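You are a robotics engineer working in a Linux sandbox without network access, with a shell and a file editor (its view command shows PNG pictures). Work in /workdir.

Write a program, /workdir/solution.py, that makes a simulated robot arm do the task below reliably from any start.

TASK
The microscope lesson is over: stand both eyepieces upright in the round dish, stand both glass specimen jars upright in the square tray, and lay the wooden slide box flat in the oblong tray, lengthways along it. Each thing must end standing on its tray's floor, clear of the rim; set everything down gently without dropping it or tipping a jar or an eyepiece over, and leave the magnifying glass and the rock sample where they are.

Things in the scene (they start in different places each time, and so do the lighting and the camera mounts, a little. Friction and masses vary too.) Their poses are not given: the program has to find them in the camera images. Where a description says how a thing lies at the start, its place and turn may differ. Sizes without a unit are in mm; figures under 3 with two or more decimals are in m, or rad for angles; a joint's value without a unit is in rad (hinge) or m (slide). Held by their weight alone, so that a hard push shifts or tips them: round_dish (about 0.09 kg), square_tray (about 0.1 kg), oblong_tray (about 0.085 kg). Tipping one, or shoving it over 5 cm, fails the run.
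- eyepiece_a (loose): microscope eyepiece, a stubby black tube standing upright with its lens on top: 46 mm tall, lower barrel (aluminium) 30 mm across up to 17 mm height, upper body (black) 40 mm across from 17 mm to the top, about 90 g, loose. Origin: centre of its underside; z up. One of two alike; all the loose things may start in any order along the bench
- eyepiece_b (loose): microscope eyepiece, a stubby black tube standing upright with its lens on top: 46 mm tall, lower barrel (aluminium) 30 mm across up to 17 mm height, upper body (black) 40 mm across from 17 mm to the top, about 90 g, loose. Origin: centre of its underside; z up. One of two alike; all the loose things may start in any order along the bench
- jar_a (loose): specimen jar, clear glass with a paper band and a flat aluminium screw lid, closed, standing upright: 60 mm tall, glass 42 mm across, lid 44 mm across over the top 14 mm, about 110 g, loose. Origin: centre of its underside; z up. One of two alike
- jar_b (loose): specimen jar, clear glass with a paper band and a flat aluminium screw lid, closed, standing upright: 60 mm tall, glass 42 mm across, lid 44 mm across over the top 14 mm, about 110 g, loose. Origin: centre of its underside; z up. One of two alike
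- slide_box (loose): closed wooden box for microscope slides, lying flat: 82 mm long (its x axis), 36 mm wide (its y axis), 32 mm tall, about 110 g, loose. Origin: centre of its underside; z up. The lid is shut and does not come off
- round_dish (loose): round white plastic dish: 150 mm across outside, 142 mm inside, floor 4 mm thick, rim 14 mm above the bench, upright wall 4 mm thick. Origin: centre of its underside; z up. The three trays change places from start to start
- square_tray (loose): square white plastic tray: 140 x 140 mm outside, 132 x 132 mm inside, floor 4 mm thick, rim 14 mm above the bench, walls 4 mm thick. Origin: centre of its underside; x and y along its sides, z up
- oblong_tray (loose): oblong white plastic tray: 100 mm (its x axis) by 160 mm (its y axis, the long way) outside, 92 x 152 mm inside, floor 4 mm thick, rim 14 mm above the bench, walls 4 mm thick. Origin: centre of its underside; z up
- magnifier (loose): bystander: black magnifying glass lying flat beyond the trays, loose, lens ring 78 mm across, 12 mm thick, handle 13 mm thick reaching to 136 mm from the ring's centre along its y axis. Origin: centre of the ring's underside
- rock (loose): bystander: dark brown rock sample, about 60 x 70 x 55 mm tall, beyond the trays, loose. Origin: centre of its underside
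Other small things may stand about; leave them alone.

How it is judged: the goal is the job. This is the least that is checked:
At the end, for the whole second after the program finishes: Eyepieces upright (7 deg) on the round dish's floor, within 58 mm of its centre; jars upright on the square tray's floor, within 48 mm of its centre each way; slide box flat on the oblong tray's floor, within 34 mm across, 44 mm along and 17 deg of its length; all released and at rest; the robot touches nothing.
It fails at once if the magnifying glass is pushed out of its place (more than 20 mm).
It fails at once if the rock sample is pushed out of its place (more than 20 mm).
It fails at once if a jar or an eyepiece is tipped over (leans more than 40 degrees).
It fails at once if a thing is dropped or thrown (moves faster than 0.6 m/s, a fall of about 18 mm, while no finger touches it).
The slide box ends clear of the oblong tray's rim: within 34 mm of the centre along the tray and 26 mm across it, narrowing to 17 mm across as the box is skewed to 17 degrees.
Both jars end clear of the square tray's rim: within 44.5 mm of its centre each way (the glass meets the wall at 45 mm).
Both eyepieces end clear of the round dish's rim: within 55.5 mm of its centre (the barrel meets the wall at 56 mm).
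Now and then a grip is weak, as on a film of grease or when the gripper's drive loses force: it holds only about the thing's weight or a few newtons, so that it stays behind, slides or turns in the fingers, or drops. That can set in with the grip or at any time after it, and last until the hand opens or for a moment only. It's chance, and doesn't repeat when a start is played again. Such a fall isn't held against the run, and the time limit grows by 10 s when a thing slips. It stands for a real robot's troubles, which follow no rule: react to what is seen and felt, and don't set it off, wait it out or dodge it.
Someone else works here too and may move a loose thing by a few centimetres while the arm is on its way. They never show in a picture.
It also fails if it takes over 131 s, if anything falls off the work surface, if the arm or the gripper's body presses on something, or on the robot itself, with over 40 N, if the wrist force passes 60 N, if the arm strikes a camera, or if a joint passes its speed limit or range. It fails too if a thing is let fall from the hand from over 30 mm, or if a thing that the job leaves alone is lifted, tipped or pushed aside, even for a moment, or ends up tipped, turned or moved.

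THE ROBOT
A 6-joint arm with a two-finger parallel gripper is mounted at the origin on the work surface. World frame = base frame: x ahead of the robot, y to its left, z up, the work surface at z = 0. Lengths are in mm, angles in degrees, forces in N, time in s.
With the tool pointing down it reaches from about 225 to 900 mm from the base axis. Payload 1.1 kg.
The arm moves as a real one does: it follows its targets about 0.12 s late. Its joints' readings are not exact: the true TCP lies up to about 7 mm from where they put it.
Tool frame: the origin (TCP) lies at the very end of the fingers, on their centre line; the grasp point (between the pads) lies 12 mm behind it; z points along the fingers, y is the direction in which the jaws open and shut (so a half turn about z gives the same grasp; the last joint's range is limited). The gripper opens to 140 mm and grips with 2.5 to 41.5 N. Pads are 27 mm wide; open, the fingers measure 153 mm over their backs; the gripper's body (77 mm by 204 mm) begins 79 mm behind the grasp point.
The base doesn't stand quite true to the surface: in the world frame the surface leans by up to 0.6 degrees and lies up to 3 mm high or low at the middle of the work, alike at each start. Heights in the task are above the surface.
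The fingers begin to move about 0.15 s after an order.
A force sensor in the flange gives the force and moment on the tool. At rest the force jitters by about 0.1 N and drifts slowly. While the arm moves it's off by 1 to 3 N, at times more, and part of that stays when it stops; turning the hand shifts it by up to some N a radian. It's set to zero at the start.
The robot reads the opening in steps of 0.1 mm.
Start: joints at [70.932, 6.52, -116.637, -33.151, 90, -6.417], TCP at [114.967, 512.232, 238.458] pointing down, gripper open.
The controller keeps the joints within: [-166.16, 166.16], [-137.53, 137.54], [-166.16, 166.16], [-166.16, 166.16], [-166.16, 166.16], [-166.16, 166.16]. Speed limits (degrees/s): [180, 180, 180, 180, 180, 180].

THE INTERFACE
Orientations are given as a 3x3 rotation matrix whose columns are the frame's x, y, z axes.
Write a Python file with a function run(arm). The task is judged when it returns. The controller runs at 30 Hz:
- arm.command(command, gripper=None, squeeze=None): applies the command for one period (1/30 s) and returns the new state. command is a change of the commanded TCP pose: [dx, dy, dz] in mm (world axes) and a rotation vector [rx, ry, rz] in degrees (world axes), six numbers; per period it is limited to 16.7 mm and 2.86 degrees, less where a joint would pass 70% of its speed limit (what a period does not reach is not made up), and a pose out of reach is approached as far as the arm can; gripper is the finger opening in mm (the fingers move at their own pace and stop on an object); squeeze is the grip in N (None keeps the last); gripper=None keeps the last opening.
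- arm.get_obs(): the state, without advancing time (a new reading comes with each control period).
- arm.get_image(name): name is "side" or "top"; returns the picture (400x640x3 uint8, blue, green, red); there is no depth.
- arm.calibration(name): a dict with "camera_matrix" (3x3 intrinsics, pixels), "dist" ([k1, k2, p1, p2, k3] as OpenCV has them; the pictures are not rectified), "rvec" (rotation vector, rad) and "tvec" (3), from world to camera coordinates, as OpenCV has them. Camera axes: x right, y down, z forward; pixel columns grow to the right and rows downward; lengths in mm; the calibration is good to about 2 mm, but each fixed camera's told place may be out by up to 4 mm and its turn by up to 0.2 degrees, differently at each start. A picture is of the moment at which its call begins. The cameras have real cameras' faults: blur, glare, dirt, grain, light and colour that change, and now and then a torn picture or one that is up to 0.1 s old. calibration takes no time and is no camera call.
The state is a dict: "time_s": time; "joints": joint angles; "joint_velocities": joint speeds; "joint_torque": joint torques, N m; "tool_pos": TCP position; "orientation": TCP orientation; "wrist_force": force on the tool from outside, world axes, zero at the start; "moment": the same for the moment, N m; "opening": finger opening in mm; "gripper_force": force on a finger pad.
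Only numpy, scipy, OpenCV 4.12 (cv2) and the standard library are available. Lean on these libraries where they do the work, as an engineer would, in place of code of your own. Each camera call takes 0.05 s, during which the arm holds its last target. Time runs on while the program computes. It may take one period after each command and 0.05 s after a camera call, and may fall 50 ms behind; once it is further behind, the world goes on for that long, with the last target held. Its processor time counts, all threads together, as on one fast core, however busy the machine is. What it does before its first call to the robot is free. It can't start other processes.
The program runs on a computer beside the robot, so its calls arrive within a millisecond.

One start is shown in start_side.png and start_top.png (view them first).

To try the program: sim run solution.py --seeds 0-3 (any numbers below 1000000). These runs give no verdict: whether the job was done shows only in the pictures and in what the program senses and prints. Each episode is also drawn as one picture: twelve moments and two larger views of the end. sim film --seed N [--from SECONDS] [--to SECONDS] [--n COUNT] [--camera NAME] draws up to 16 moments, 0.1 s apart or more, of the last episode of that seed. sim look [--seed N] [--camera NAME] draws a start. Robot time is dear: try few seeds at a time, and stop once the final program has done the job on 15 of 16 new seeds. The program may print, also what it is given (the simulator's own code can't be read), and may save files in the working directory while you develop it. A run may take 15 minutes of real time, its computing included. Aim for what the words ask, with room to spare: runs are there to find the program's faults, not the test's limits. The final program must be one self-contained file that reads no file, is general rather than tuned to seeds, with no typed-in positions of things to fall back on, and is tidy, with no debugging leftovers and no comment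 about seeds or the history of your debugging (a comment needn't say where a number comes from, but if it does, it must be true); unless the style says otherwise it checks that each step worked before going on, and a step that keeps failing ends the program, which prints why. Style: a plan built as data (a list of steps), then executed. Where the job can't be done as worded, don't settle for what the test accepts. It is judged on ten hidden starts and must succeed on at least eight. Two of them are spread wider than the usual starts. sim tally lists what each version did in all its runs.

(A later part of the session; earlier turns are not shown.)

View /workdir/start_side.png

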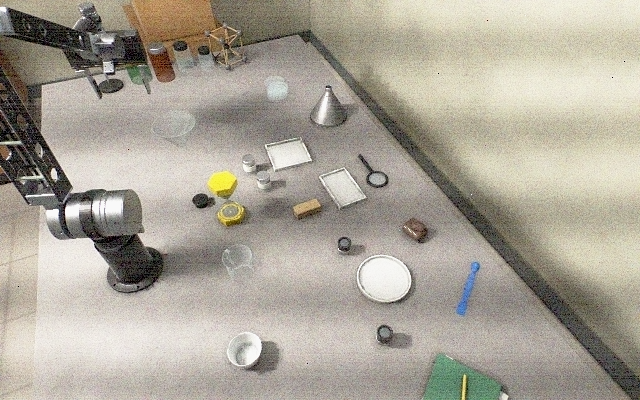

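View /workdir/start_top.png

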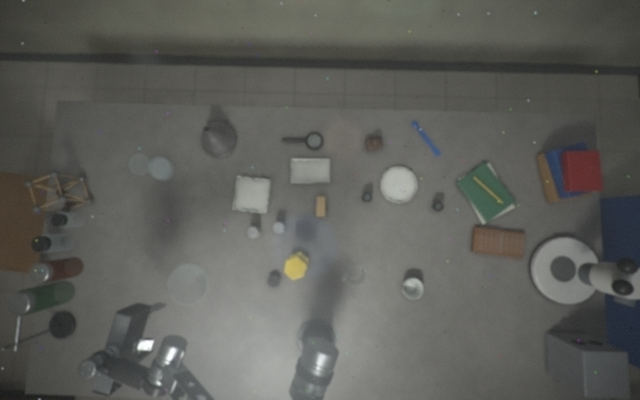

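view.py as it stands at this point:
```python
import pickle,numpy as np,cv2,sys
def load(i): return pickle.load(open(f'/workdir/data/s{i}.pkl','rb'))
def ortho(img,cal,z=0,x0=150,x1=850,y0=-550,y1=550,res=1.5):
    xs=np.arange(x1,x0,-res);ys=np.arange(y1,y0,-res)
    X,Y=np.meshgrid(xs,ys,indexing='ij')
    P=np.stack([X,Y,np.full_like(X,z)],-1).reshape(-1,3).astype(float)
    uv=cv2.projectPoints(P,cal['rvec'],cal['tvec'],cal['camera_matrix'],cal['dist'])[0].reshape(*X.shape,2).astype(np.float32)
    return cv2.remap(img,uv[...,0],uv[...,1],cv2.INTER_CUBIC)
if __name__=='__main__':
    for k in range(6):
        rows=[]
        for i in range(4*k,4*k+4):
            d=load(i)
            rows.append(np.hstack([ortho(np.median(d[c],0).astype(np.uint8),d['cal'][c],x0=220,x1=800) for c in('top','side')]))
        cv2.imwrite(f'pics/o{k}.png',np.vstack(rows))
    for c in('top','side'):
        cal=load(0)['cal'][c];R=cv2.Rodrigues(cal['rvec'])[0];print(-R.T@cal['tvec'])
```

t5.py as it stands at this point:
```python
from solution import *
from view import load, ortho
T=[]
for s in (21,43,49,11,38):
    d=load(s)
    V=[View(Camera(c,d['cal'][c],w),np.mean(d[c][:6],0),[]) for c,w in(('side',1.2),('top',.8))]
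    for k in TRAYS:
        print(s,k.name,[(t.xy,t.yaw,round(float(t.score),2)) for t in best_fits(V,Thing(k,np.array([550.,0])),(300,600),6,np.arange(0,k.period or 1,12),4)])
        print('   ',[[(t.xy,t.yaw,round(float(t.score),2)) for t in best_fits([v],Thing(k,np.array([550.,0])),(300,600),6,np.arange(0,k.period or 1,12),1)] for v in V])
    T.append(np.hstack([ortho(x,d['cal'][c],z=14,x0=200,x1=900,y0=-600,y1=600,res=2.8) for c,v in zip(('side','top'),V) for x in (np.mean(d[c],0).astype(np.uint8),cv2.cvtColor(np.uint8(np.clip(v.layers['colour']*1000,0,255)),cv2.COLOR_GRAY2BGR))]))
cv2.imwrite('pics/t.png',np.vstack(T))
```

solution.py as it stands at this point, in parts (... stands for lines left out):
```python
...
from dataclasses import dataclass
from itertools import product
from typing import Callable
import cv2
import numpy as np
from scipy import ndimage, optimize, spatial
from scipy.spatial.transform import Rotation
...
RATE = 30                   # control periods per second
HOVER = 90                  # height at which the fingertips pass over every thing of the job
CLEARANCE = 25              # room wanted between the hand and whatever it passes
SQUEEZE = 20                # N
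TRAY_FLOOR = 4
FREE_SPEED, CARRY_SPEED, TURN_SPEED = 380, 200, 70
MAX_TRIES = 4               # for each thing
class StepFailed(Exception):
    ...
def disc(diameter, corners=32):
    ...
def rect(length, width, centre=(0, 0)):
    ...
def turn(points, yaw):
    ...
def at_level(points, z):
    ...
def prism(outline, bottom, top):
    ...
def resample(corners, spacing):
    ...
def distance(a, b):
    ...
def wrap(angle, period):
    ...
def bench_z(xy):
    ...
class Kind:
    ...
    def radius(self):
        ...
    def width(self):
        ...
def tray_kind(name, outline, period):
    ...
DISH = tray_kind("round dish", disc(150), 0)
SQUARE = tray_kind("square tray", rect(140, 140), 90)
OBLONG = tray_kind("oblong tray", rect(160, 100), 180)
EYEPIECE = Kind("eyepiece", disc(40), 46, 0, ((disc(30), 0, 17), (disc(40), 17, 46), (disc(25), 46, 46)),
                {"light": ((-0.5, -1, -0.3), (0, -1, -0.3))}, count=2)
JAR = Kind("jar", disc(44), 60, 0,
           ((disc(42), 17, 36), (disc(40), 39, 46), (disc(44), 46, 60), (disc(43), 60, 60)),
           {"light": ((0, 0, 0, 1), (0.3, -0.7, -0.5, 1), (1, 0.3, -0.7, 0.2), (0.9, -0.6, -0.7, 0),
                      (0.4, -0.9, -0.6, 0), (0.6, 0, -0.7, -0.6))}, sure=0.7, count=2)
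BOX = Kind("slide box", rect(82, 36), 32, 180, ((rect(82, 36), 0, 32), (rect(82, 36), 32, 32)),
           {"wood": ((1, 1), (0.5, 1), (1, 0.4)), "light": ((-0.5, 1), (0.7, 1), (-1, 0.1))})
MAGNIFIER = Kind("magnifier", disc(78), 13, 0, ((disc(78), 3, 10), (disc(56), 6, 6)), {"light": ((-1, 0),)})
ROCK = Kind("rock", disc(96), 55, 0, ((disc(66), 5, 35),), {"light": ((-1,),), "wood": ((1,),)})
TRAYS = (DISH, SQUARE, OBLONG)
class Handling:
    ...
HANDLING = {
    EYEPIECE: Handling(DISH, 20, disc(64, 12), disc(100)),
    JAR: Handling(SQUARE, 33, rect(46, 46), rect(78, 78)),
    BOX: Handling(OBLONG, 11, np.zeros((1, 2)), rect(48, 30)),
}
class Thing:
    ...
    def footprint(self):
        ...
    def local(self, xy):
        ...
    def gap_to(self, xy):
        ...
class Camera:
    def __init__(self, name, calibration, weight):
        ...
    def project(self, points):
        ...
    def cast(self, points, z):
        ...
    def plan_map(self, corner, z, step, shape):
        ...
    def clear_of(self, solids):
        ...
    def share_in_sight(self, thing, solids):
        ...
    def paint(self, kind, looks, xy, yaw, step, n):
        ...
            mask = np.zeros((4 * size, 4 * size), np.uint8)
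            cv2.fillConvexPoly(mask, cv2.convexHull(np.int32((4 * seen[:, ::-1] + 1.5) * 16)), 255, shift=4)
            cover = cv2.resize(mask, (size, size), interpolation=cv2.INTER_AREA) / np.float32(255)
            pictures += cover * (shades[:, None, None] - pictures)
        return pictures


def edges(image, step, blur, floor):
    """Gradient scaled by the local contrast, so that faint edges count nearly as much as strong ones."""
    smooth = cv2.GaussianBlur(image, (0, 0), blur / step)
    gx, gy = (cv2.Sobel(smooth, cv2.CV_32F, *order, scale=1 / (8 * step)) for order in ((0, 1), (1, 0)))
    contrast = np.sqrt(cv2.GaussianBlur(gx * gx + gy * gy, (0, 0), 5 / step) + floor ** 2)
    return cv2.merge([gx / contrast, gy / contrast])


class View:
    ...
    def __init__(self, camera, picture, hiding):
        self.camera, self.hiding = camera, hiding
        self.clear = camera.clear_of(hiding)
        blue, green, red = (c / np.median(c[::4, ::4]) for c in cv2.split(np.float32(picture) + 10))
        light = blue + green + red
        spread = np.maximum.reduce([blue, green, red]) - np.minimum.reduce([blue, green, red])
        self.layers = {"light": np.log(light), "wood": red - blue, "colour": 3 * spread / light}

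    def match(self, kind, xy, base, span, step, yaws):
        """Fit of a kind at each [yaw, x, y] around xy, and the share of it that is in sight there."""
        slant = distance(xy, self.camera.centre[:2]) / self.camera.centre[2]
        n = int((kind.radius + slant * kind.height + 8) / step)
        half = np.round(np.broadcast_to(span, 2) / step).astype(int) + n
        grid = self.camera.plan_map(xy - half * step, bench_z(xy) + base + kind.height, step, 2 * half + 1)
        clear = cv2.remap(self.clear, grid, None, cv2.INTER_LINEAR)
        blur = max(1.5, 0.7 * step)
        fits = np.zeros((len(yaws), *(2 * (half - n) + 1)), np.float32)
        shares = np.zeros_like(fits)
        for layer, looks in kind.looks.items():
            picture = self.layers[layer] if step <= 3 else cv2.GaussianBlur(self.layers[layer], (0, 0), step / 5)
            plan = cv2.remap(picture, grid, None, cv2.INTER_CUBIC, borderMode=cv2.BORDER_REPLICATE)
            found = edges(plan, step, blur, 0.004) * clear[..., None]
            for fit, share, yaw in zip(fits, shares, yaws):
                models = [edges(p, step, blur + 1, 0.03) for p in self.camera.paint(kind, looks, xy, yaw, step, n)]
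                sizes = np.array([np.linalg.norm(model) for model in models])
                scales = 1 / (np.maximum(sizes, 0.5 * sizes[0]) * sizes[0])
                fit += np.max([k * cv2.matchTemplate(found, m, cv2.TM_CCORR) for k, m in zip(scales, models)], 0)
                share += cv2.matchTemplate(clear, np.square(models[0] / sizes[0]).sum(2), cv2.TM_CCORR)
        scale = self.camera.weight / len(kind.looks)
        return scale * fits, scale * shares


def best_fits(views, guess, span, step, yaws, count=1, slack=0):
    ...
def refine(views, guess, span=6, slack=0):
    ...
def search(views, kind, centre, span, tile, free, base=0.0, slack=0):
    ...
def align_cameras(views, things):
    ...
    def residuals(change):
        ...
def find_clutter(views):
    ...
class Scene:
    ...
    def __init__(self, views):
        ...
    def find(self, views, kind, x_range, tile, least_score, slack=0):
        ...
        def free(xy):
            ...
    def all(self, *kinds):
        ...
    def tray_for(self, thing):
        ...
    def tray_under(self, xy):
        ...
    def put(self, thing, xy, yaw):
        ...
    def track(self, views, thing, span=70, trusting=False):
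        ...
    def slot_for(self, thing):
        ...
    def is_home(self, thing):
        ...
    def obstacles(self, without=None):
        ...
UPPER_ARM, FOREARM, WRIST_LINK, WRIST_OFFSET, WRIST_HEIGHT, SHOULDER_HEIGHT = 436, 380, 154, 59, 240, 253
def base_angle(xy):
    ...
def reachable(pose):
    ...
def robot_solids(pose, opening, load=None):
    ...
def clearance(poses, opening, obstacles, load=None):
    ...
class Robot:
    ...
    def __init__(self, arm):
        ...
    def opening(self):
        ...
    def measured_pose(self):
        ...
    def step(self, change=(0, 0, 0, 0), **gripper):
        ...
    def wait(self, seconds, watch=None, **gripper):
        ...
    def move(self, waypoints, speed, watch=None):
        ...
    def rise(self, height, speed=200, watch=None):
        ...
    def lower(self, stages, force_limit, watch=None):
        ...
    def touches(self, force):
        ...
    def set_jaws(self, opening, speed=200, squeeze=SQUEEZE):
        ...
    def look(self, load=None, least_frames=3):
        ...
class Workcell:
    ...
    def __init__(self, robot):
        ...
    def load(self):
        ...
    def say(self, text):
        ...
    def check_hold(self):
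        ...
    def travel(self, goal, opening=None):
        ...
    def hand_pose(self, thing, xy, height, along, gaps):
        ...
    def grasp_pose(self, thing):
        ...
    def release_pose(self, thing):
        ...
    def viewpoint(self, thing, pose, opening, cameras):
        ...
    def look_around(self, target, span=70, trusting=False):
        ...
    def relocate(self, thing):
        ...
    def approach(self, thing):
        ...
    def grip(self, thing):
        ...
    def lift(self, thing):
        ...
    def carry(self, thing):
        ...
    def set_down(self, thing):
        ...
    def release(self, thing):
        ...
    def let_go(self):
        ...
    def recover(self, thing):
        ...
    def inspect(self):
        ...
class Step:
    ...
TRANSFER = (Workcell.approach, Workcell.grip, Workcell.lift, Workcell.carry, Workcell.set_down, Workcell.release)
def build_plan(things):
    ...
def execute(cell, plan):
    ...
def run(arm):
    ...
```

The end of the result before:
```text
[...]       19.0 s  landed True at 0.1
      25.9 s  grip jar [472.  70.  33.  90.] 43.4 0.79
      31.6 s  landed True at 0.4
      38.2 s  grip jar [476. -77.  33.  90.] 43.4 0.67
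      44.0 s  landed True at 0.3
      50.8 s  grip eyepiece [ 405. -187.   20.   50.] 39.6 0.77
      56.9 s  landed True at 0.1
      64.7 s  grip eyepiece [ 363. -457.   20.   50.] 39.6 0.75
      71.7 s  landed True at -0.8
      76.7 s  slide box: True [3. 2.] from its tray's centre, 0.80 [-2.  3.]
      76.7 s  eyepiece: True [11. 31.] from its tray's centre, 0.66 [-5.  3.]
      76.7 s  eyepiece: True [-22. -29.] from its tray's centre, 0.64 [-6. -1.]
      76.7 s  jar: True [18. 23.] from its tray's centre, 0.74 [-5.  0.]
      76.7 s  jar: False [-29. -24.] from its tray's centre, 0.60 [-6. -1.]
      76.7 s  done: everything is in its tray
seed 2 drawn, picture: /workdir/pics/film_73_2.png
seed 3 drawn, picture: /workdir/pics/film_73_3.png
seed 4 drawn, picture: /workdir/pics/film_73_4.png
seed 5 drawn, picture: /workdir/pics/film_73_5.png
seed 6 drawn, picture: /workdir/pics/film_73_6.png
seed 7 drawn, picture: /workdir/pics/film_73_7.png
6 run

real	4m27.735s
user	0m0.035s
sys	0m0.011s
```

```bash
cd /workdir; cat > lg.py <<'E'
import pickle,numpy as np,sys
np.set_printoptions(precision=1,suppress=True,linewidth=200)
log,pics,cal=pickle.load(open(f'data/r{sys.argv[1]}.pkl','rb'))
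for o,c,k in log[::int(sys.argv[4]) if len(sys.argv)>4 else 1]:
    if float(sys.argv[2])<o['time_s']<float(sys.argv[3]): print(round(o['time_s'],2),o['tool_pos'],o['wrist_force'],round(o['opening'],1),round(o['gripper_force'],1),round(k.get('gripper',-1),1))
E
python3 lg.py 131094 32.9 34.5; echo; python3 lg.py 136645 22.6 24.0; echo;  python3 lg.py 131094 40.7 48 4; echo; python3 lg.py 154827 21.8 29 6
```

```text
32.92 [444.  -43.8  21.2] [ 0.1 -0.5  0.3] 54.3 0.0 44.5
32.96 [444.  -43.8  21.2] [ 0.  -0.4  0.2] 52.5 0.0 42.8
32.99 [444.  -43.8  21.2] [ 0.1 -0.4  0.2] 50.7 0.0 41.0
33.02 [444.  -43.8  21.2] [-0.  -0.4  0.4] 48.9 0.0 39.2
33.06 [444.  -43.8  21.2] [-0.  -0.5  0.3] 47.1 0.0 37.4
33.09 [444.  -43.8  21.2] [-0.  -0.4  0.4] 45.3 0.0 35.6
33.12 [444.  -43.8  21.2] [-0.1 -0.3  0.2] 43.5 0.0 33.8
33.16 [444.  -43.8  21.2] [ 0.2 -0.5  0.1] 41.7 0.0 32.0
33.19 [444.  -43.8  21.2] [-0.  -0.5  0.5] 39.9 2.1 -1
33.23 [444.  -43.8  21.2] [ 0.  -0.4  0.8] 39.6 20.0 -1
33.26 [444.  -43.8  21.2] [ 0.2 -0.1  0.7] 39.6 20.0 -1
33.29 [444.  -43.8  21.2] [ 0.1 -0.2  0.7] 39.6 20.0 -1
33.33 [444.  -43.8  21.2] [ 0.2 -0.2  0.7] 39.6 20.0 -1
33.36 [444.  -43.9  21.2] [ 0.3 -0.5  0.1] 39.6 20.0 -1
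33.39 [444.  -43.9  21.2] [ 0.3 -0.4  0.3] 39.8 7.6 -1
33.42 [444.  -43.9  21.2] [ 0.2 -0.5  0.3] 39.8 5.7 -1
33.46 [444.  -43.9  21.2] [ 0.3 -0.4  0.3] 39.8 5.3 0
33.49 [444.  -43.9  21.2] [ 0.4 -0.4  0.2] 39.8 5.3 0
33.52 [444.  -43.9  21.2] [ 0.2 -0.4  0.3] 39.8 5.2 0
33.56 [444.  -43.9  21.2] [ 0.3 -0.3  0.3] 39.8 5.2 -1
33.59 [444.  -43.9  21.2] [ 0.5 -0.3  0.1] 39.8 5.2 -1
33.62 [444.1 -43.9  21.4] [ 0.2 -0.6 -0.3] 39.8 5.2 -1
33.66 [444.1 -43.9  21.8] [ 0.5 -0.9 -0.7] 39.8 5.2 -1
33.69 [443.9 -43.9  22.4] [ 0.1 -0.6 -0.8] 39.8 5.2 -1
33.73 [443.6 -43.8  23.6] [ 0.6 -0.5 -0.7] 39.8 5.2 -1
33.76 [443.3 -43.7  25.4] [ 0.7 -0.9 -1.2] 39.8 5.2 -1
33.79 [443.2 -43.7  27.7] [ 0.6 -1.7 -1. ] 39.8 5.2 -1
33.83 [443.2 -43.7  30.3] [-0.3 -1.1 -1.1] 39.8 5.2 -1
33.86 [443.2 -43.7  33. ] [-0.8 -0.6 -0.8] 39.8 5.2 -1
33.89 [443.4 -43.8  35.8] [-0.9 -0.8 -1.2] 39.8 5.2 -1
33.92 [443.5 -43.8  38.6] [-0.1 -1.4 -1. ] 39.7 5.2 -1
33.96 [443.7 -43.8  41.3] [ 0.3 -0.9 -0.2] 39.6 5.2 -1
33.99 [443.9 -43.9  43.9] [-0.1 -0.7 -0.2] 39.3 5.2 -1
34.02 [444.4 -44.   46.9] [ 0.9 -1.3  4. ] 31.6 0.7 -1
34.06 [444.6 -44.   49.5] [-0.1 -0.5  0.9] 17.4 0.0 -1
34.09 [444.6 -44.   51.8] [-0.5 -0.1 -0.2] 8.6 0.0 -1
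34.12 [444.7 -44.1  53.7] [-0.1  0.1  0.2] 4.2 0.0 -1
34.16 [444.9 -44.1  54.9] [ 0.2 -0.   0.5] 2.2 0.0 -1
34.19 [444.8 -44.1  55.3] [ 0.1 -0.4  0.5] 1.0 0.0 -1
34.23 [444.6 -44.   55.3] [ 0.1 -0.3  0.3] 0.5 0.0 -1
34.26 [444.4 -44.   55.1] [ 0.2 -0.1 -0.3] 0.5 0.0 -1
34.29 [444.3 -44.   55. ] [ 0.1 -0.2 -0.2] 0.5 0.0 -1
34.33 [444.2 -44.   54.9] [ 0.2 -0.3 -0.1] 0.5 0.0 -1
34.36 [444.2 -43.9  54.8] [-0.1 -0.3 -0.3] 0.5 0.0 -1
34.39 [444.1 -43.9  54.7] [ 0.  -0.4 -0.2] 0.5 0.0 -1
34.42 [444.  -43.9  54.6] [-0.  -0.3 -0.6] 0.5 0.0 -1
34.46 [443.9 -43.9  54.5] [ 0.4 -0.4 -0.3] 0.5 0.0 -1
34.49 [443.6 -43.8  54.4] [ 0.4 -0.2 -0.4] 0.5 0.0 -1

22.62 [467.9 208.2  34. ] [-0.2  0.2  0.4] 52.9 0.0 43.2
22.65 [467.9 208.2  34. ] [-0.4  0.4  0.4] 51.1 0.0 41.4
22.68 [468.  208.2  34. ] [-0.5  0.3  0.2] 49.3 0.0 39.6
22.72 [468.  208.2  34.1] [-0.6  0.6  0.3] 47.5 0.0 37.8
22.75 [468.  208.2  34.1] [0.  0.6 0.6] 45.7 0.0 36.0
22.78 [468.  208.2  34.1] [-0.4 -0.1  0.8] 43.9 0.8 -1
22.82 [468.  208.2  34.1] [-0.5  0.3  0.2] 43.4 20.0 -1
22.85 [468.  208.2  34.1] [-0.5  0.1  0.3] 43.4 20.0 -1
22.88 [468.  208.2  34.1] [-0.6  0.3  0.4] 43.4 20.0 -1
22.92 [468.  208.2  34.1] [-0.4  0.7  0.4] 43.4 20.0 -1
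22.95 [468.  208.2  34.1] [-0.5  0.4  0.4] 43.4 20.0 -1
22.98 [468.  208.2  34.1] [-0.5  0.4  0.3] 43.4 20.0 -1
23.02 [468.  208.2  34.1] [-0.5  0.5  0.4] 43.6 6.5 0
23.05 [468.  208.2  34.1] [-0.5  0.4  0.5] 43.8 4.2 0
23.08 [468.  208.2  34.1] [-0.6  0.5  0.3] 43.8 3.8 0
23.12 [468.  208.2  34.1] [-0.5  0.6  0.3] 43.8 3.7 -1
23.15 [468.  208.2  34.1] [-0.6  0.4 -0.1] 43.8 3.6 -1
23.18 [468.  208.2  34.3] [-0.8  0.1 -0.3] 43.8 3.6 -1
23.22 [468.1 208.2  34.6] [-0.3  0.1  0.1] 43.8 3.6 -1
23.25 [467.9 208.2  35.3] [ 0.   0.  -0.7] 43.8 3.6 -1
23.28 [467.5 208.1  36.6] [ 0.3  0.3 -1.3] 43.8 3.6 -1
23.32 [467.2 208.   38.4] [-0.3  0.4 -1. ] 43.9 3.6 -1
23.35 [467.1 207.9  40.7] [-0.8  0.3 -0.8] 43.9 3.6 -1
23.38 [467.2 208.   43.3] [-1.   0.6 -0.7] 43.9 3.6 -1
23.42 [467.4 208.   46.2] [-0.8  0.1 -1.3] 43.9 3.6 -1
23.45 [467.6 208.1  49.1] [-1.   0.2 -0.9] 43.8 3.6 -1
23.48 [467.7 208.1  51.9] [-0.6  0.8 -0.4] 43.8 3.6 -1
23.52 [467.9 208.2  54.7] [-0.6 -0.1 -0.9] 43.6 3.6 -1
23.55 [467.9 208.2  57.4] [-0.6  0.1  0.4] 43.5 3.6 -1
23.58 [468.1 208.2  60.1] [-0.   1.   0.4] 40.8 1.9 -1
23.62 [468.4 208.4  62.9] [ 0.1 -0.1 -0.8] 26.9 0.0 -1
23.65 [468.4 208.4  65.5] [0.3 0.2 0.3] 13.8 0.0 -1
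23.68 [468.4 208.4  67.9] [-0.4 -0.3  0.7] 6.9 0.0 -1
23.72 [468.7 208.4  69.9] [-1.3 -0.   0.3] 3.5 0.0 -1
23.75 [468.9 208.5  71.1] [-0.5 -0.2 -0.1] 1.7 0.0 -1
23.78 [468.9 208.5  71.6] [-0.3  0.3  0.2] 0.9 0.0 -1
23.82 [468.7 208.4  71.6] [-0.4  0.5 -0. ] 0.5 0.0 -1
23.85 [468.5 208.4  71.4] [-0.4  0.3 -0.4] 0.5 0.0 -1
23.88 [468.4 208.3  71.4] [-0.3  0.4 -0.5] 0.5 0.0 -1
23.92 [468.4 208.3  71.3] [-0.1  0.3 -0.6] 0.5 0.0 -1
23.95 [468.3 208.3  71.3] [-0.2  0.3 -0.6] 0.5 0.0 -1
23.98 [468.3 208.3  71.2] [ 0.1  0.2 -0.6] 0.5 0.0 -1

40.72 [429.  -40.7  21.1] [-0.1 -0.5  0.5] 48.9 0.0 39.2
40.85 [429.1 -40.7  21.1] [ 0.1 -0.5  0.6] 41.7 0.0 32.0
40.98 [429.1 -40.7  21.1] [-0.2 -0.1  1. ] 39.6 20.0 -1
41.12 [429.1 -40.7  21.1] [-0.3 -0.4  1.3] 39.6 20.0 0
41.25 [429.1 -40.7  21.1] [ 0.1 -0.3  0. ] 39.6 20.0 -1
41.38 [428.5 -40.6  23.4] [-0.3 -0.4 -0.9] 39.6 20.0 -1
41.52 [428.2 -40.5  32.8] [ 0.2 -1.2 -1.2] 39.6 20.0 -1
41.65 [428.9 -40.6  43.8] [-0.6 -0.3 -1.3] 39.6 20.0 -1
41.78 [429.  -40.7  54. ] [ 0.  -0.7 -0.9] 39.6 20.0 -1
41.92 [429.3 -40.7  63.7] [ 0.2  0.1 -0.6] 39.6 20.0 -1
42.05 [429.6 -40.8  67.6] [ 0.2 -0.2 -0.8] 39.6 20.0 -1
42.18 [429.2 -40.7  67.4] [-0.3 -0.5 -0.9] 39.6 20.0 -1
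42.32 [429.3 -40.4  67.1] [-0.6 -0.8 -1.1] 39.6 20.0 -1
42.45 [434.  -34.9  67. ] [-1.  -1.7 -2. ] 39.6 20.0 -1
42.58 [447.  -20.   67.2] [-0.8  0.6 -0.8] 39.6 20.0 -1
42.72 [463.5  -0.6  67.3] [ 0.7 -0.1 -0.4] 39.6 20.0 -1
42.85 [480.1  19.3  67.3] [-0.6 -1.6 -1.4] 39.6 20.0 -1
42.98 [496.8  39.1  67.4] [-0.8  0.7 -0.6] 39.6 20.0 -1
43.12 [513.5  58.9  67.5] [-1.5 -0.  -0.4] 39.6 20.0 -1
43.25 [530.   78.7  67.6] [ 0.4 -0.7 -0.5] 39.6 20.0 -1
43.38 [543.9  99.9  67.6] [ 1.  -1.3 -2. ] 39.6 20.0 -1
43.52 [552.8 123.6  67.6] [ 0.7  0.  -0. ] 39.6 20.0 -1
43.65 [559.5 148.6  67.6] [ 1.3 -1.4 -1.3] 39.6 20.0 -1
43.78 [566.  173.6  67.6] [ 0.1 -0.4 -0.1] 39.6 20.0 -1
43.92 [572.6 198.7  67.6] [ 1.4 -0.3  0.4] 39.6 20.0 -1
44.05 [579.1 223.7  67.6] [0.5 0.3 0.3] 39.6 20.0 -1
44.18 [585.5 248.2  67.6] [ 0.2 -0.4  0.6] 39.6 20.0 -1
44.32 [590.2 266.4  67.5] [ 1.  -0.3 -0. ] 39.6 20.0 -1
44.45 [591.5 272.1  67.6] [ 0.3 -0.2 -1.2] 39.6 20.0 -1
44.58 [591.7 272.2  67.7] [ 0.4 -0.7 -0.7] 39.6 20.0 -1
45.02 [592.  272.4  68. ] [ 0.6 -0.7 -0.9] 39.6 20.0 -1
45.15 [592.1 272.4  68. ] [ 0.6 -0.5 -0.4] 39.6 20.0 -1
45.28 [592.5 272.5  65.7] [ 0.9 -0.5 -1. ] 39.6 20.0 -1
45.42 [592.8 272.6  61.5] [ 1.4 -0.6 -0.1] 39.6 20.0 -1
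45.55 [592.4 272.5  57. ] [ 0.8  0.4 -0.7] 39.6 20.0 -1
45.68 [592.2 272.4  52.9] [ 1.2 -0.9 -0.5] 39.6 20.0 -1
45.82 [592.2 272.4  48.8] [ 0.7 -0.6 -0.2] 39.6 20.0 -1
45.95 [592.1 272.4  44.8] [0.3 0.5 0.4] 39.6 20.0 -1
46.08 [592.1 272.4  40.8] [0.6 0.4 0.3] 39.6 20.0 -1
46.22 [592.1 272.4  36.8] [ 1.3 -0.1  0.5] 39.8 7.6 -1
46.35 [591.9 272.4  33.2] [ 0.9 -0.3 -0.4] 39.6 20.0 -1
46.48 [592.4 272.5  32.8] [ 0.9 -0.7  1.6] 39.6 20.0 -1
46.62 [592.4 272.5  32.8] [ 1.3 -0.4  1.5] 39.6 20.0 -1
46.75 [592.2 272.4  32.8] [ 1.  -0.2  0.9] 39.9 2.5 -1
46.88 [592.1 272.4  32.8] [ 1.1 -0.1  0.8] 39.9 2.5 -1
47.02 [592.  272.4  32.8] [ 1.  -0.2  0.5] 39.9 2.5 -1
47.15 [592.  272.4  32.8] [ 0.9 -0.3  0.2] 39.9 2.5 -1
47.28 [592.1 272.5  32.8] [ 0.1 -0.3  2.1] 39.9 2.5 -1
47.42 [592.6 272.9  32. ] [-0.2  0.3  4.7] 39.9 2.5 -1
47.55 [592.6 272.9  30. ] [ 0.7 -0.   4.9] 39.9 2.5 -1
47.68 [592.6 272.8  28.8] [1.6 0.1 4.9] 39.9 2.5 -1
47.82 [592.6 272.9  28.8] [ 0.6 -0.5  7. ] 39.6 20.0 49.7
47.95 [591.6 272.5  27.4] [ 1.1 -0.   0.7] 46.3 0.0 59.5

21.82 [410.  191.2  33.7] [ 0.1 -0.2  0.1] 49.3 0.0 39.6
22.02 [410.1 191.2  33.7] [-0.2  0.1  0. ] 43.4 20.0 -1
22.23 [410.1 191.2  33.7] [-0.1  0.   0. ] 43.4 20.0 0
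22.43 [409.2 190.9  35.9] [-0.1 -0.1 -2. ] 43.4 20.0 -1
22.62 [409.6 191.1  51.4] [ 0.2 -0.1 -1.9] 43.4 20.0 -1
22.82 [410.  191.2  67.3] [-0.2 -0.7 -1.9] 43.4 20.0 -1
23.02 [410.7 191.4  80.5] [ 0.7 -0.  -1.6] 43.4 20.0 -1
23.23 [410.2 191.2  81. ] [ 0.3  0.2 -1.9] 43.4 20.0 -1
23.43 [411.8 190.2  80.7] [-0.1  0.5 -2.4] 43.4 20.0 -1
23.62 [433.3 178.2  81. ] [ 0.1  0.6 -1.3] 43.5 11.9 -1
23.82 [465.7 159.1  81.1] [ 0.6  1.2 -1.1] 43.4 20.0 -1
24.02 [493.9 135.2  81.3] [ 1.8  2.5 -1.3] 43.4 20.0 -1
24.23 [513.8 101.5  81.4] [ 0.1  0.4 -1.2] 43.4 20.0 -1
24.43 [532.4  66.1  81.6] [-0.9  0.4 -0.7] 43.4 20.0 -1
24.62 [550.9  30.6  81.8] [-0.2  0.6 -1. ] 43.4 20.0 -1
24.82 [569.5  -4.8  81.9] [-0.2  1.3 -2.7] 43.4 20.0 -1
25.02 [588.1 -40.   82.2] [ 0.7  1.1 -0.9] 43.4 20.0 -1
25.23 [606.7 -75.3  82.4] [ 0.6  0.9 -2.4] 43.4 20.0 -1
25.43 [ 625.3 -110.7   82.5] [-1.   1.2 -0.9] 43.4 20.0 -1
25.62 [ 642.6 -143.8   82.6] [ 0.8 -0.8 -0.7] 43.4 20.0 -1
25.82 [ 648.8 -156.2   82.5] [ 0.2  0.2 -1.6] 43.4 20.0 -1
26.4 [ 649.3 -156.3   82.9] [-0.1  0.5 -1.7] 43.4 20.0 -1
26.6 [ 649.3 -156.4   82.9] [-0.   0.5 -1.4] 43.4 20.0 -1
26.8 [ 650.1 -156.6   78.7] [ 0.5  0.  -1.3] 43.4 20.0 -1
27.0 [ 649.5 -156.4   71.8] [ 0.5 -0.3 -1.4] 43.4 20.0 -1
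27.2 [ 649.4 -156.4   65.7] [-0.6 -0.3 -1.8] 43.4 20.0 -1
27.4 [ 649.4 -156.4   59.7] [ 0.2  0.3 -1.4] 43.4 20.0 -1
27.6 [ 649.3 -156.4   53.7] [ 0.6 -0.3 -1.8] 43.4 20.0 -1
27.8 [ 649.3 -156.4   47.8] [-0.1 -0.3 -1.2] 43.4 20.0 -1
28.0 [ 649.3 -156.4   45.5] [ 0.2 -0.4 -1.3] 43.4 20.0 -1
28.2 [ 649.4 -156.4   43.8] [ 0.1 -0.3 -1.4] 43.4 20.0 -1
28.4 [ 649.7 -156.3   42.5] [-0.1 -0.   1. ] 43.4 20.0 -1
28.6 [ 649.6 -156.3   42.5] [ 0.6 -0.2  0.5] 43.4 20.0 -1
28.8 [ 649.3 -156.2   42.5] [ 0.1 -0.1  0.1] 45.7 0.0 58.5
```

```bash
cd /workdir; cat > probe2.py <<'E'
import sys
sys.path.insert(0,'/workdir')
from solution import *
def run(arm):
    r=Robot(arm); st=r.step; F=[]
    def step(*a,**k): st(*a,**k); F.append(np.linalg.norm(r.state['wrist_force']))
    r.step=step
    r.move([[430,330,238,80],[430,330,30,80]],380); r.set_jaws(60)
    for v in (20,35,50):
        F.clear(); print(v,r.lower([(-10,v)],3),r.pose.round(1),round(max(F),1)); r.rise(30)
E
sim run probe2.py --seeds 0 | grep -v drawn
cat > t6.py <<'E'
from solution import *
import pickle,dataclasses
runs={137323:[(615,-230)],154827:[(622,-135)],135343:[(690,-145)],131094:[(640,50)],136645:[(615,-300)],116056:[(623,180)]}
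def views(r):
    log,pics,cal=pickle.load(open(f'data/r{r}.pkl','rb'));V=[]
    for t,n,im,hid,c,R in pics[-2:]:
        cam=Camera(n,cal[n],1.2 if n=='side' else .8);cam.centre=c;cam.rotation=R;V.append(View(cam,im,hid))
    P=[log[i][0]['tool_pos'][:2] for i in range(1,len(log)) if 43<log[i-1][0]['opening']<44.2 and log[i][0]['opening']>=44.2 and log[i][0]['tool_pos'][2]<50]
    return V,P[-2:]
base=JAR.looks['light']
T=[]
for r in runs:
    V,P=views(r)
    for extra in [(),((-0.5,-0.7,-1,-0.4),),((-0.5,-0.7,-1,-0.4),(-0.3,-0.6,-1,0)),((-0.5,-0.7,-1,-0.4),(-0.4,-0.6,-1,-1))]:
        k=dataclasses.replace(JAR,looks={'light':base+extra});o=''
        for p in P:
            for vs in (V,V[:1]):
                t=refine(vs,Thing(k,p,base=4),9)
                f=search(vs,k,p,(70,70),140,lambda xy:all(distance(xy,q)>20 for q in P),4)
                o+=' %s %.2f/%.2f'%((t.xy-p).round(),t.score,f[0].score)
        print(r,o)
    c=np.mean(P,0)
    T.append(np.vstack([cv2.normalize(cv2.remap(v.layers['light'],v.camera.plan_map(c-[90,110],66,.7,(260,300)),None,2)[::-1,::-1],None,0,255,cv2.NORM_MINMAX) for v in V]))
cv2.imwrite('pics/t.png',np.hstack(T))
E
python3 t6.py; python3 lg.py 137323 4.8 5.2
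```

View /workdir/pics/t.png

```text
seed 0: ran (11.33 s)
  peaks (forces smoothed over 0.04 s; joint_speed as a share of its limit): {'wrist_N': 57.81, 'joint_speed': 0.25}
  printed:
    20 True [430.  330.    0.6  80. ] 28.4
    35 True [430.  330.    0.5  80. ] 52.0
    50 True [4.3e+02 3.3e+02 3.0e-01 8.0e+01] 71.6
1 run
137323  [-1.  7.] 0.61/0.57 [0. 7.] 0.81/0.62 [1. 4.] 0.57/0.57 [0. 4.] 0.80/0.62
137323  [-1.  6.] 0.63/0.57 [0. 7.] 0.81/0.62 [1. 4.] 0.57/0.57 [0. 4.] 0.80/0.62
137323  [-1.  6.] 0.63/0.57 [0. 7.] 0.81/0.62 [0. 3.] 0.62/0.57 [0. 4.] 0.80/0.62
137323  [-1.  6.] 0.65/0.60 [0. 7.] 0.81/0.62 [1. 4.] 0.57/0.60 [0. 4.] 0.80/0.62
154827  [-5. -9.] 0.52/0.57 [-6. -9.] 0.43/0.45 [-4. -9.] 0.43/0.57 [-4. -9.] 0.28/0.45
154827  [-4. -9.] 0.56/0.57 [-4. -9.] 0.50/0.45 [-7. -9.] 0.53/0.57 [-8. -9.] 0.49/0.45
154827  [-4. -9.] 0.57/0.57 [-4. -9.] 0.51/0.45 [-5. -8.] 0.55/0.57 [-9. -9.] 0.51/0.51
154827  [-5. -9.] 0.60/0.57 [-4. -9.] 0.50/0.45 [-7. -9.] 0.53/0.57 [-8. -9.] 0.49/0.63
135343  [-5.  0.] 0.75/0.42 [-5.  0.] 0.66/0.48 [-4.  1.] 0.76/0.39 [-4.  0.] 0.72/0.48
135343  [-5.  0.] 0.75/0.39 [-5.  0.] 0.66/0.48 [-4.  1.] 0.76/0.39 [-4.  0.] 0.72/0.48
135343  [-5.  0.] 0.75/0.39 [-5.  0.] 0.66/0.48 [-4.  1.] 0.76/0.39 [-4.  0.] 0.72/0.48
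135343  [-5.  0.] 0.75/0.51 [-5.  0.] 0.66/0.48 [-4.  1.] 0.76/0.51 [-4.  0.] 0.72/0.48
131094  [-8. -8.] 0.49/0.45 [-9. -9.] 0.42/0.48 [-6. -1.] 0.41/0.43 [-5.  0.] 0.51/0.65
131094  [-4. -9.] 0.54/0.50 [-3. -9.] 0.50/0.54 [-7. -6.] 0.51/0.54 [-5.  0.] 0.51/0.65
131094  [-9. -8.] 0.57/0.50 [-9. -8.] 0.56/0.54 [-6. -5.] 0.59/0.51 [-6. -5.] 0.60/0.65
131094  [-4. -9.] 0.60/0.53 [-3. -9.] 0.50/0.62 [-7. -6.] 0.51/0.54 [-5.  0.] 0.51/0.65
136645  [-2.  1.] 0.46/0.51 [3. 1.] 0.27/0.48 [0. 5.] 0.58/0.46 [0. 4.] 0.63/0.45
136645  [-5. -6.] 0.56/0.51 [-5. -9.] 0.56/0.51 [0. 5.] 0.58/0.46 [0. 4.] 0.63/0.45
136645  [-5. -6.] 0.56/0.51 [-5. -9.] 0.56/0.51 [-1.  6.] 0.58/0.46 [0. 4.] 0.63/0.45
136645  [-5. -8.] 0.57/0.53 [-6. -9.] 0.63/0.59 [0. 5.] 0.58/0.46 [0. 4.] 0.63/0.47
116056  [-9. -1.] 0.44/0.45 [-9. -9.] 0.46/0.42 [-9. -5.] 0.40/0.50 [-9. -9.] 0.45/0.55
116056  [-9. -5.] 0.50/0.45 [-7. -9.] 0.59/0.42 [-9. -3.] 0.52/0.50 [-9. -8.] 0.55/0.55
116056  [-9. -5.] 0.50/0.45 [-7. -9.] 0.59/0.42 [-9. -3.] 0.52/0.50 [-9. -8.] 0.55/0.55
116056  [-9. -3.] 0.53/0.45 [-9. -9.] 0.65/0.42 [-9. -3.] 0.55/0.51 [-9. -9.] 0.58/0.55
4.82 [564.7 391.1 229.6] [2.  1.1 1. ] 84.0 0.0 -1
4.85 [568.1 390.1 223.9] [ 0.8  0.4 -0.2] 84.0 0.0 -1
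4.88 [570.5 389.6 217.6] [ 1.8 -1.1  1.9] 84.0 0.0 -1
4.92 [571.9 389.4 210.7] [ 0.4 -1.1  0.1] 84.0 0.0 -1
4.95 [572.5 389.3 203.3] [ 0.3 -0.1 -0.2] 84.0 0.0 -1
4.98 [572.6 389.3 195.5] [-0.2 -0.9 -2. ] 84.0 0.0 -1
5.02 [572.6 389.3 187.6] [-0.8 -0.3 -0.5] 84.0 0.0 -1
5.05 [572.5 389.2 179.6] [-1.1  0.  -0.3] 84.0 0.0 -1
5.08 [572.5 389.2 171.7] [ 0.5 -0.1 -1.5] 84.0 0.0 -1
5.12 [572.5 389.2 163.7] [-0.1 -1.3 -0.6] 84.0 0.0 -1
5.15 [572.5 389.2 155.8] [-0.8 -1.2 -0.2] 84.0 0.0 -1
5.18 [572.5 389.2 147.9] [ 0.  -0.9 -0.8] 84.0 0.0 -1
[ WARN:0@21.771] global loadsave.cpp:1063 imwrite_ Unsupported depth image for selected encoder is fallbacked to CV_8U.
```

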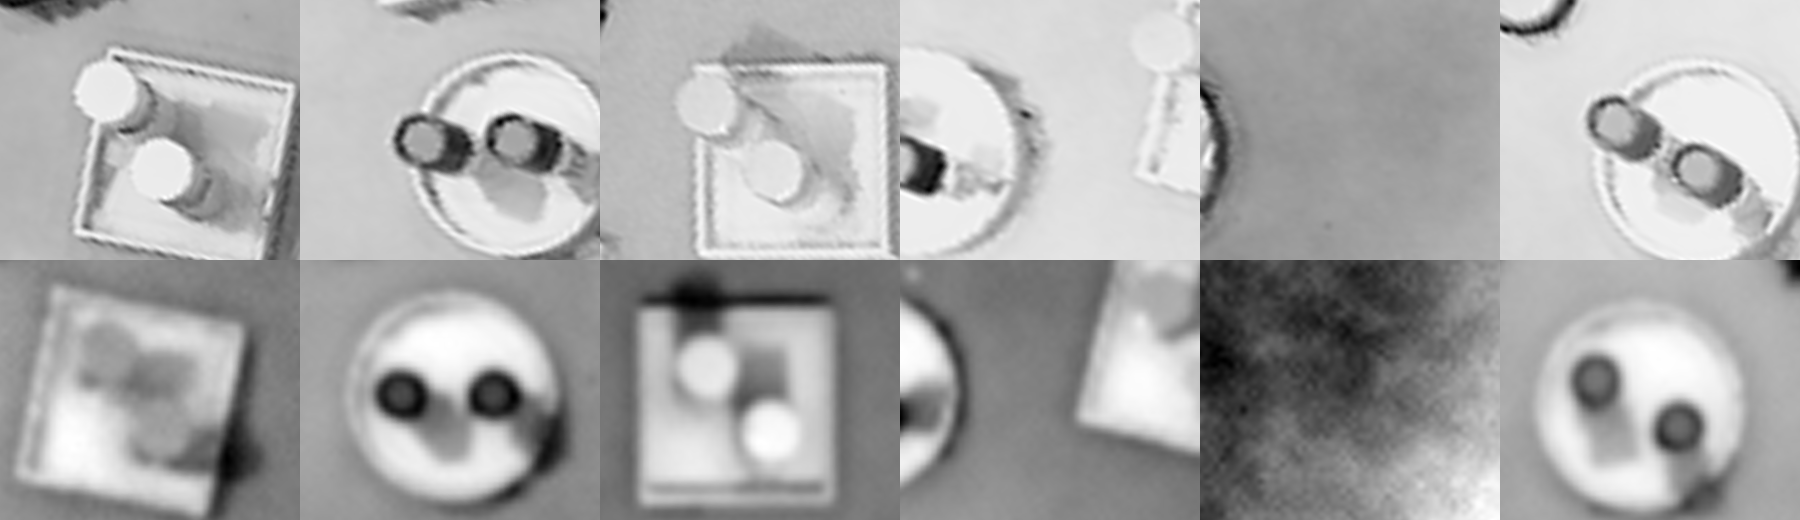

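```bash
cd /workdir; sed -i "s/if 43<log\[i-1\]\[0\]\['opening'\]<44.2 and/if i>9 and 43<log[i-9][0]['opening']<44 and 43<log[i-1][0]['opening']<44.2 and/" t6.py; python3 t6.py 2>/dev/null
```

View /workdir/pics/t.png

```text
137323  [-1.  7.] 0.61/0.57 [0. 7.] 0.81/0.62 [1. 4.] 0.57/0.57 [0. 4.] 0.80/0.62
137323  [-1.  6.] 0.63/0.57 [0. 7.] 0.81/0.62 [1. 4.] 0.57/0.57 [0. 4.] 0.80/0.62
137323  [-1.  6.] 0.63/0.57 [0. 7.] 0.81/0.62 [0. 3.] 0.62/0.57 [0. 4.] 0.80/0.62
137323  [-1.  6.] 0.65/0.60 [0. 7.] 0.81/0.62 [1. 4.] 0.57/0.60 [0. 4.] 0.80/0.62
154827  [-1.  5.] 0.41/0.48 [0. 4.] 0.63/0.57 [0. 1.] 0.58/0.51 [1. 1.] 0.71/0.58
154827  [-5. -1.] 0.55/0.53 [0. 4.] 0.63/0.67 [0. 0.] 0.60/0.53 [1. 1.] 0.71/0.67
154827  [-4. -1.] 0.62/0.53 [-3. -1.] 0.72/0.67 [-2. -3.] 0.66/0.53 [-2. -3.] 0.73/0.67
154827  [-5. -1.] 0.55/0.55 [0. 4.] 0.63/0.74 [0. 1.] 0.61/0.55 [1. 1.] 0.71/0.74
135343  [-5.  0.] 0.75/0.42 [-5.  0.] 0.66/0.48 [-4.  1.] 0.76/0.39 [-4.  0.] 0.72/0.48
135343  [-5.  0.] 0.75/0.39 [-5.  0.] 0.66/0.48 [-4.  1.] 0.76/0.39 [-4.  0.] 0.72/0.48
135343  [-5.  0.] 0.75/0.39 [-5.  0.] 0.66/0.48 [-4.  1.] 0.76/0.39 [-4.  0.] 0.72/0.48
135343  [-5.  0.] 0.75/0.51 [-5.  0.] 0.66/0.48 [-4.  1.] 0.76/0.51 [-4.  0.] 0.72/0.48
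131094  [-5.  1.] 0.43/0.41 [-4.  2.] 0.65/0.49 [-6. -1.] 0.41/0.42 [-5.  0.] 0.51/0.50
131094  [-5.  1.] 0.54/0.41 [-4.  2.] 0.65/0.50 [-7. -6.] 0.51/0.42 [-5.  0.] 0.51/0.50
131094  [-5.  1.] 0.54/0.41 [-4.  2.] 0.65/0.50 [-6. -5.] 0.59/0.42 [-6. -5.] 0.60/0.50
131094  [-5.  1.] 0.54/0.41 [-4.  2.] 0.65/0.50 [-7. -6.] 0.51/0.44 [-5.  0.] 0.51/0.50
136645  [1. 4.] 0.46/0.41 [1. 4.] 0.45/0.45 [0. 5.] 0.58/0.39 [0. 4.] 0.63/0.45
136645  [1. 4.] 0.46/0.48 [1. 4.] 0.45/0.45 [0. 5.] 0.58/0.39 [0. 4.] 0.63/0.45
136645  [1. 4.] 0.46/0.51 [1. 4.] 0.45/0.48 [-1.  6.] 0.58/0.39 [0. 4.] 0.63/0.45
136645  [1. 4.] 0.46/0.50 [1. 4.] 0.45/0.47 [0. 5.] 0.58/0.43 [0. 4.] 0.63/0.47
116056  [-5.  0.] 0.74/0.46 [-5. -1.] 0.67/0.41 [-6. -1.] 0.60/0.56 [-6. -3.] 0.57/0.65
116056  [-5.  0.] 0.74/0.46 [-5. -1.] 0.67/0.41 [-6. -1.] 0.60/0.56 [-6. -3.] 0.57/0.65
116056  [-5.  0.] 0.74/0.46 [-5. -1.] 0.67/0.41 [-6. -1.] 0.60/0.56 [-9. -9.] 0.58/0.65
116056  [-5.  0.] 0.74/0.46 [-5. -1.] 0.67/0.41 [-6. -1.] 0.60/0.56 [-6. -3.] 0.57/0.65
```

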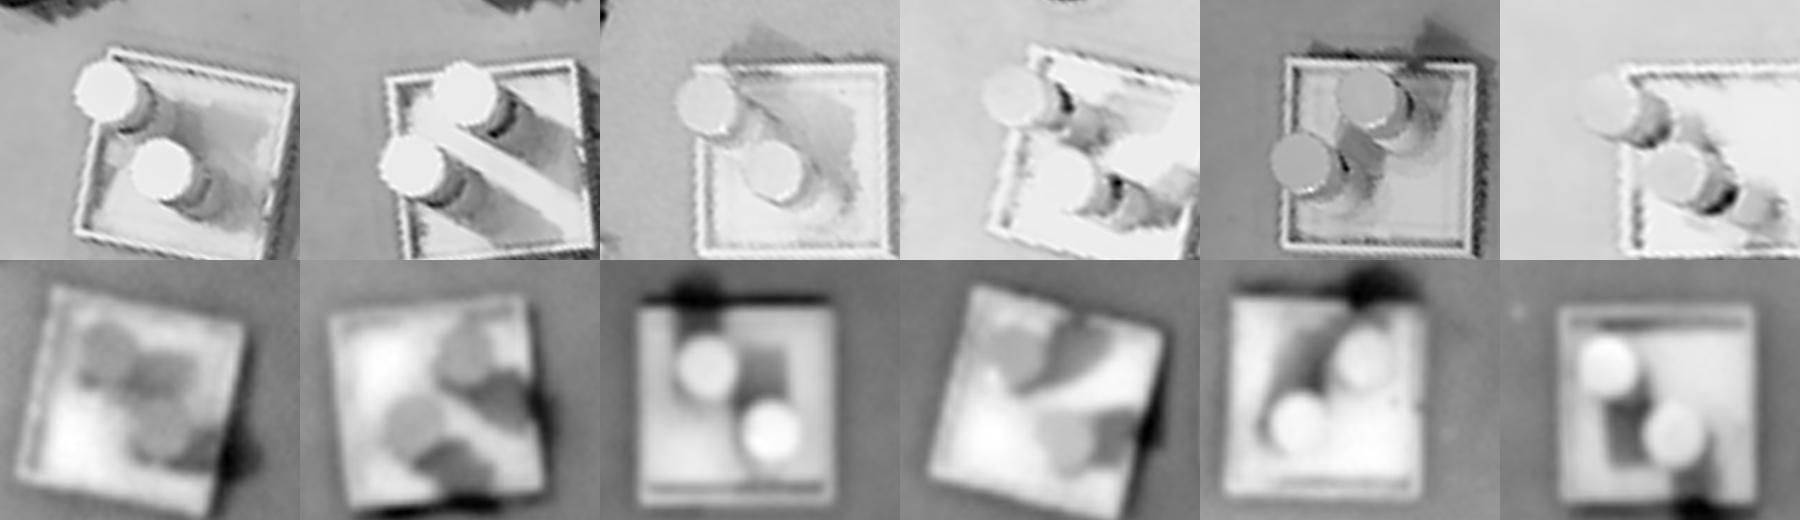

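```bash
cd /workdir; python3 - <<'E'
s=open('solution.py').read()
def rep(a,b):
    global s
    assert s.count(a)==1,(s.count(a),a)
    s=s.replace(a,b)
rep('''def edges(image, step, blur, floor):
    """Gradient scaled by the local contrast, so that faint edges count nearly as much as strong ones."""''','''def edges(image, layer, step, blur, floor):
    """Gradient scaled by the local contrast, so that faint edges count nearly as much as strong ones."""''')
rep('''    return cv2.merge([gx / contrast, gy / contrast])
''','''    gx, gy = gx / contrast, gy / contrast
    if layer == "outline":
        # With its angle doubled, an edge is the same whichever side of it is the brighter.
        size = np.hypot(gx, gy) + 1e-6
        gx, gy = (gx * gx - gy * gy) / size, 2 * gx * gy / size
    return cv2.merge([gx, gy])
''')
rep('edges(plan, step,','edges(plan, layer, step,')
rep('''                models = [edges(p, step, blur + 1, 0.03) for p in self.camera.paint(kind, looks, xy, yaw, step, n)]
''','''                painted = self.camera.paint(kind, looks, xy, yaw, step, n)
                models = [edges(p, layer, step, blur + 1, 0.03) for p in painted]
''')
rep('''        self.layers = {"light": np.log(light), "wood": red - blue, "colour": 3 * spread / light}
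''','''        self.layers = {"light": np.log(light), "wood": red - blue, "colour": 3 * spread / light}
        self.layers["outline"] = self.layers["light"]
''')
open('solution.py','w').write(s)
s=open('t6.py').read()
s=s.replace("for extra in [(),((-0.5,-0.7,-1,-0.4),),((-0.5,-0.7,-1,-0.4),(-0.3,-0.6,-1,0)),((-0.5,-0.7,-1,-0.4),(-0.4,-0.6,-1,-1))]:","for L in [{'light':base},{'outline':((0,0,0,1),)},{'outline':((0,0,0,1),(0,0,-.6,.6))},{'light':base,'outline':((0,0,0,1),)}]:").replace("looks={'light':base+extra}","looks=L")
open('t6.py','w').write(s)
E
python3 t6.py 2>/dev/null
cat > t7.py <<'E'
from solution import *
from view import load
import pickle,dataclasses
from multiprocessing import Pool
base=JAR.looks['light']
Ls=[{'light':base},{'outline':((0,0,0,1),)},{'light':base,'outline':((0,0,0,1),)}]
def one(s):
    d=load(s);V=[View(Camera(c,d['cal'][c],w),np.mean(d[c][:4],0),[]) for c,w in(('side',1.2),('top',.8))]
    sc=Scene(V);out=[]
    for j in sc.all(JAR):
        o=[]
        for L in Ls:
            k=dataclasses.replace(JAR,looks=L)
            for vs in (V,V[:1]):
                t=refine(vs,Thing(k,j.xy),8)
                f=search(vs,k,j.xy,(70,70),140,lambda xy:distance(xy,j.xy)>10 and all(q.gap_to(xy)>12 for q in sc.things if q is not j and q.kind not in TRAYS))
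                f=[x for x in f if distance(x.xy,j.xy)>8]
                o.append((t.score,f[0].score if f else 0,distance(t.xy,j.xy)))
        out.append(o)
    return out
R=np.array(sum(Pool(4).map(one,range(64)),[]))
np.set_printoptions(precision=2,suppress=True,linewidth=200)
for i in range(6): print(i//2,['both','side'][i%2],'pos',np.sort(R[:,i,0])[:6],np.median(R[:,i,0]).round(2),'neg',np.sort(R[:,i,1])[-5:],'margin',np.sort(R[:,i,0]-R[:,i,1])[:5],'err',np.sort(R[:,i,2])[-4:])
E
OMP_NUM_THREADS=1 OPENBLAS_NUM_THREADS=1 python3 t7.py
```

```text
137323  [-1.  7.] 0.61/0.57 [0. 7.] 0.81/0.62 [1. 4.] 0.57/0.57 [0. 4.] 0.80/0.62
137323  [0. 7.] 0.61/0.29 [0. 7.] 0.75/0.34 [0. 4.] 0.57/0.29 [0. 4.] 0.75/0.34
137323  [0. 7.] 0.66/0.33 [0. 7.] 0.81/0.40 [0. 4.] 0.59/0.33 [0. 3.] 0.75/0.40
137323  [-1.  7.] 0.61/0.43 [0. 7.] 0.78/0.46 [0. 4.] 0.57/0.43 [0. 4.] 0.77/0.46
154827  [-1.  5.] 0.41/0.48 [0. 4.] 0.63/0.57 [0. 1.] 0.58/0.51 [1. 1.] 0.71/0.58
154827  [0. 4.] 0.46/0.32 [0. 4.] 0.53/0.40 [1. 0.] 0.58/0.32 [0. 0.] 0.63/0.36
154827  [0. 4.] 0.52/0.32 [0. 3.] 0.62/0.43 [0. 0.] 0.60/0.32 [0. 0.] 0.67/0.43
154827  [0. 4.] 0.43/0.34 [0. 4.] 0.58/0.45 [0. 0.] 0.57/0.35 [1. 1.] 0.67/0.45
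135343  [-5.  0.] 0.75/0.42 [-5.  0.] 0.66/0.48 [-4.  1.] 0.76/0.39 [-4.  0.] 0.72/0.48
135343  [-6.  0.] 0.70/0.26 [-5.  0.] 0.64/0.23 [-6.  1.] 0.70/0.26 [-6.  1.] 0.63/0.29
135343  [-6.  1.] 0.73/0.28 [-5.  1.] 0.68/0.23 [-6.  2.] 0.70/0.28 [-5.  1.] 0.63/0.29
135343  [-6.  0.] 0.73/0.28 [-5.  0.] 0.65/0.35 [-5.  1.] 0.71/0.28 [-5.  0.] 0.64/0.35
131094  [-5.  1.] 0.43/0.41 [-4.  2.] 0.65/0.49 [-6. -1.] 0.41/0.42 [-5.  0.] 0.51/0.50
131094  [-4.  3.] 0.42/0.25 [-4.  3.] 0.54/0.22 [-6.  1.] 0.39/0.25 [-6.  1.] 0.38/0.36
131094  [-4.  2.] 0.44/0.25 [-4.  3.] 0.54/0.22 [-5.  1.] 0.42/0.25 [-6.  1.] 0.43/0.36
131094  [-5.  2.] 0.42/0.28 [-4.  3.] 0.59/0.41 [-6.  0.] 0.39/0.30 [-6.  0.] 0.44/0.42
136645  [1. 4.] 0.46/0.41 [1. 4.] 0.45/0.45 [0. 5.] 0.58/0.39 [0. 4.] 0.63/0.45
136645  [1. 6.] 0.50/0.31 [1. 6.] 0.49/0.30 [-1.  4.] 0.53/0.26 [-1.  4.] 0.55/0.30
136645  [0. 7.] 0.51/0.31 [0. 6.] 0.50/0.35 [-1.  5.] 0.55/0.27 [0. 4.] 0.59/0.35
136645  [1. 5.] 0.47/0.34 [1. 5.] 0.46/0.37 [0. 4.] 0.54/0.31 [0. 4.] 0.59/0.37
116056  [-5.  0.] 0.74/0.46 [-5. -1.] 0.67/0.41 [-6. -1.] 0.60/0.56 [-6. -3.] 0.57/0.65
116056  [-5.  1.] 0.58/0.20 [-4.  0.] 0.47/0.30 [-7.  0.] 0.53/0.23 [-6. -1.] 0.50/0.37
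116056  [-4.  1.] 0.63/0.20 [-4.  0.] 0.54/0.35 [-6.  0.] 0.55/0.30 [-5. -1.] 0.53/0.43
116056  [-5.  0.] 0.66/0.31 [-5.  0.] 0.56/0.25 [-6. -1.] 0.56/0.38 [-6. -2.] 0.52/0.42
0 both pos [0.7  0.71 0.73 0.75 0.76 0.76] 0.95 neg [0.52 0.54 0.54 0.56 0.56] margin [0.24 0.25 0.26 0.32 0.33] err [0. 0. 0. 0.]
0 side pos [0.64 0.7  0.71 0.72 0.73 0.73] 0.96 neg [0.7  0.71 0.72 0.72 0.77] margin [0.07 0.15 0.18 0.19 0.2 ] err [1.41 1.41 2.   2.  ]
1 both pos [0.44 0.49 0.51 0.52 0.56 0.56] 0.84 neg [0.44 0.44 0.45 0.48 0.51] margin [0.14 0.16 0.16 0.2  0.23] err [2.24 2.24 2.24 6.  ]
1 side pos [0.34 0.35 0.43 0.44 0.47 0.48] 0.81 neg [0.61 0.63 0.63 0.65 0.68] margin [-0.16 -0.09 -0.08 -0.06 -0.03] err [3.   3.16 3.16 8.54]
2 both pos [0.59 0.62 0.62 0.62 0.66 0.69] 0.89 neg [0.45 0.46 0.47 0.48 0.51] margin [0.2  0.21 0.23 0.24 0.33] err [1.41 1.41 2.   2.24]
2 side pos [0.52 0.54 0.6  0.61 0.63 0.63] 0.89 neg [0.6  0.63 0.63 0.65 0.65] margin [0.01 0.06 0.11 0.13 0.14] err [2. 2. 2. 2.]
```

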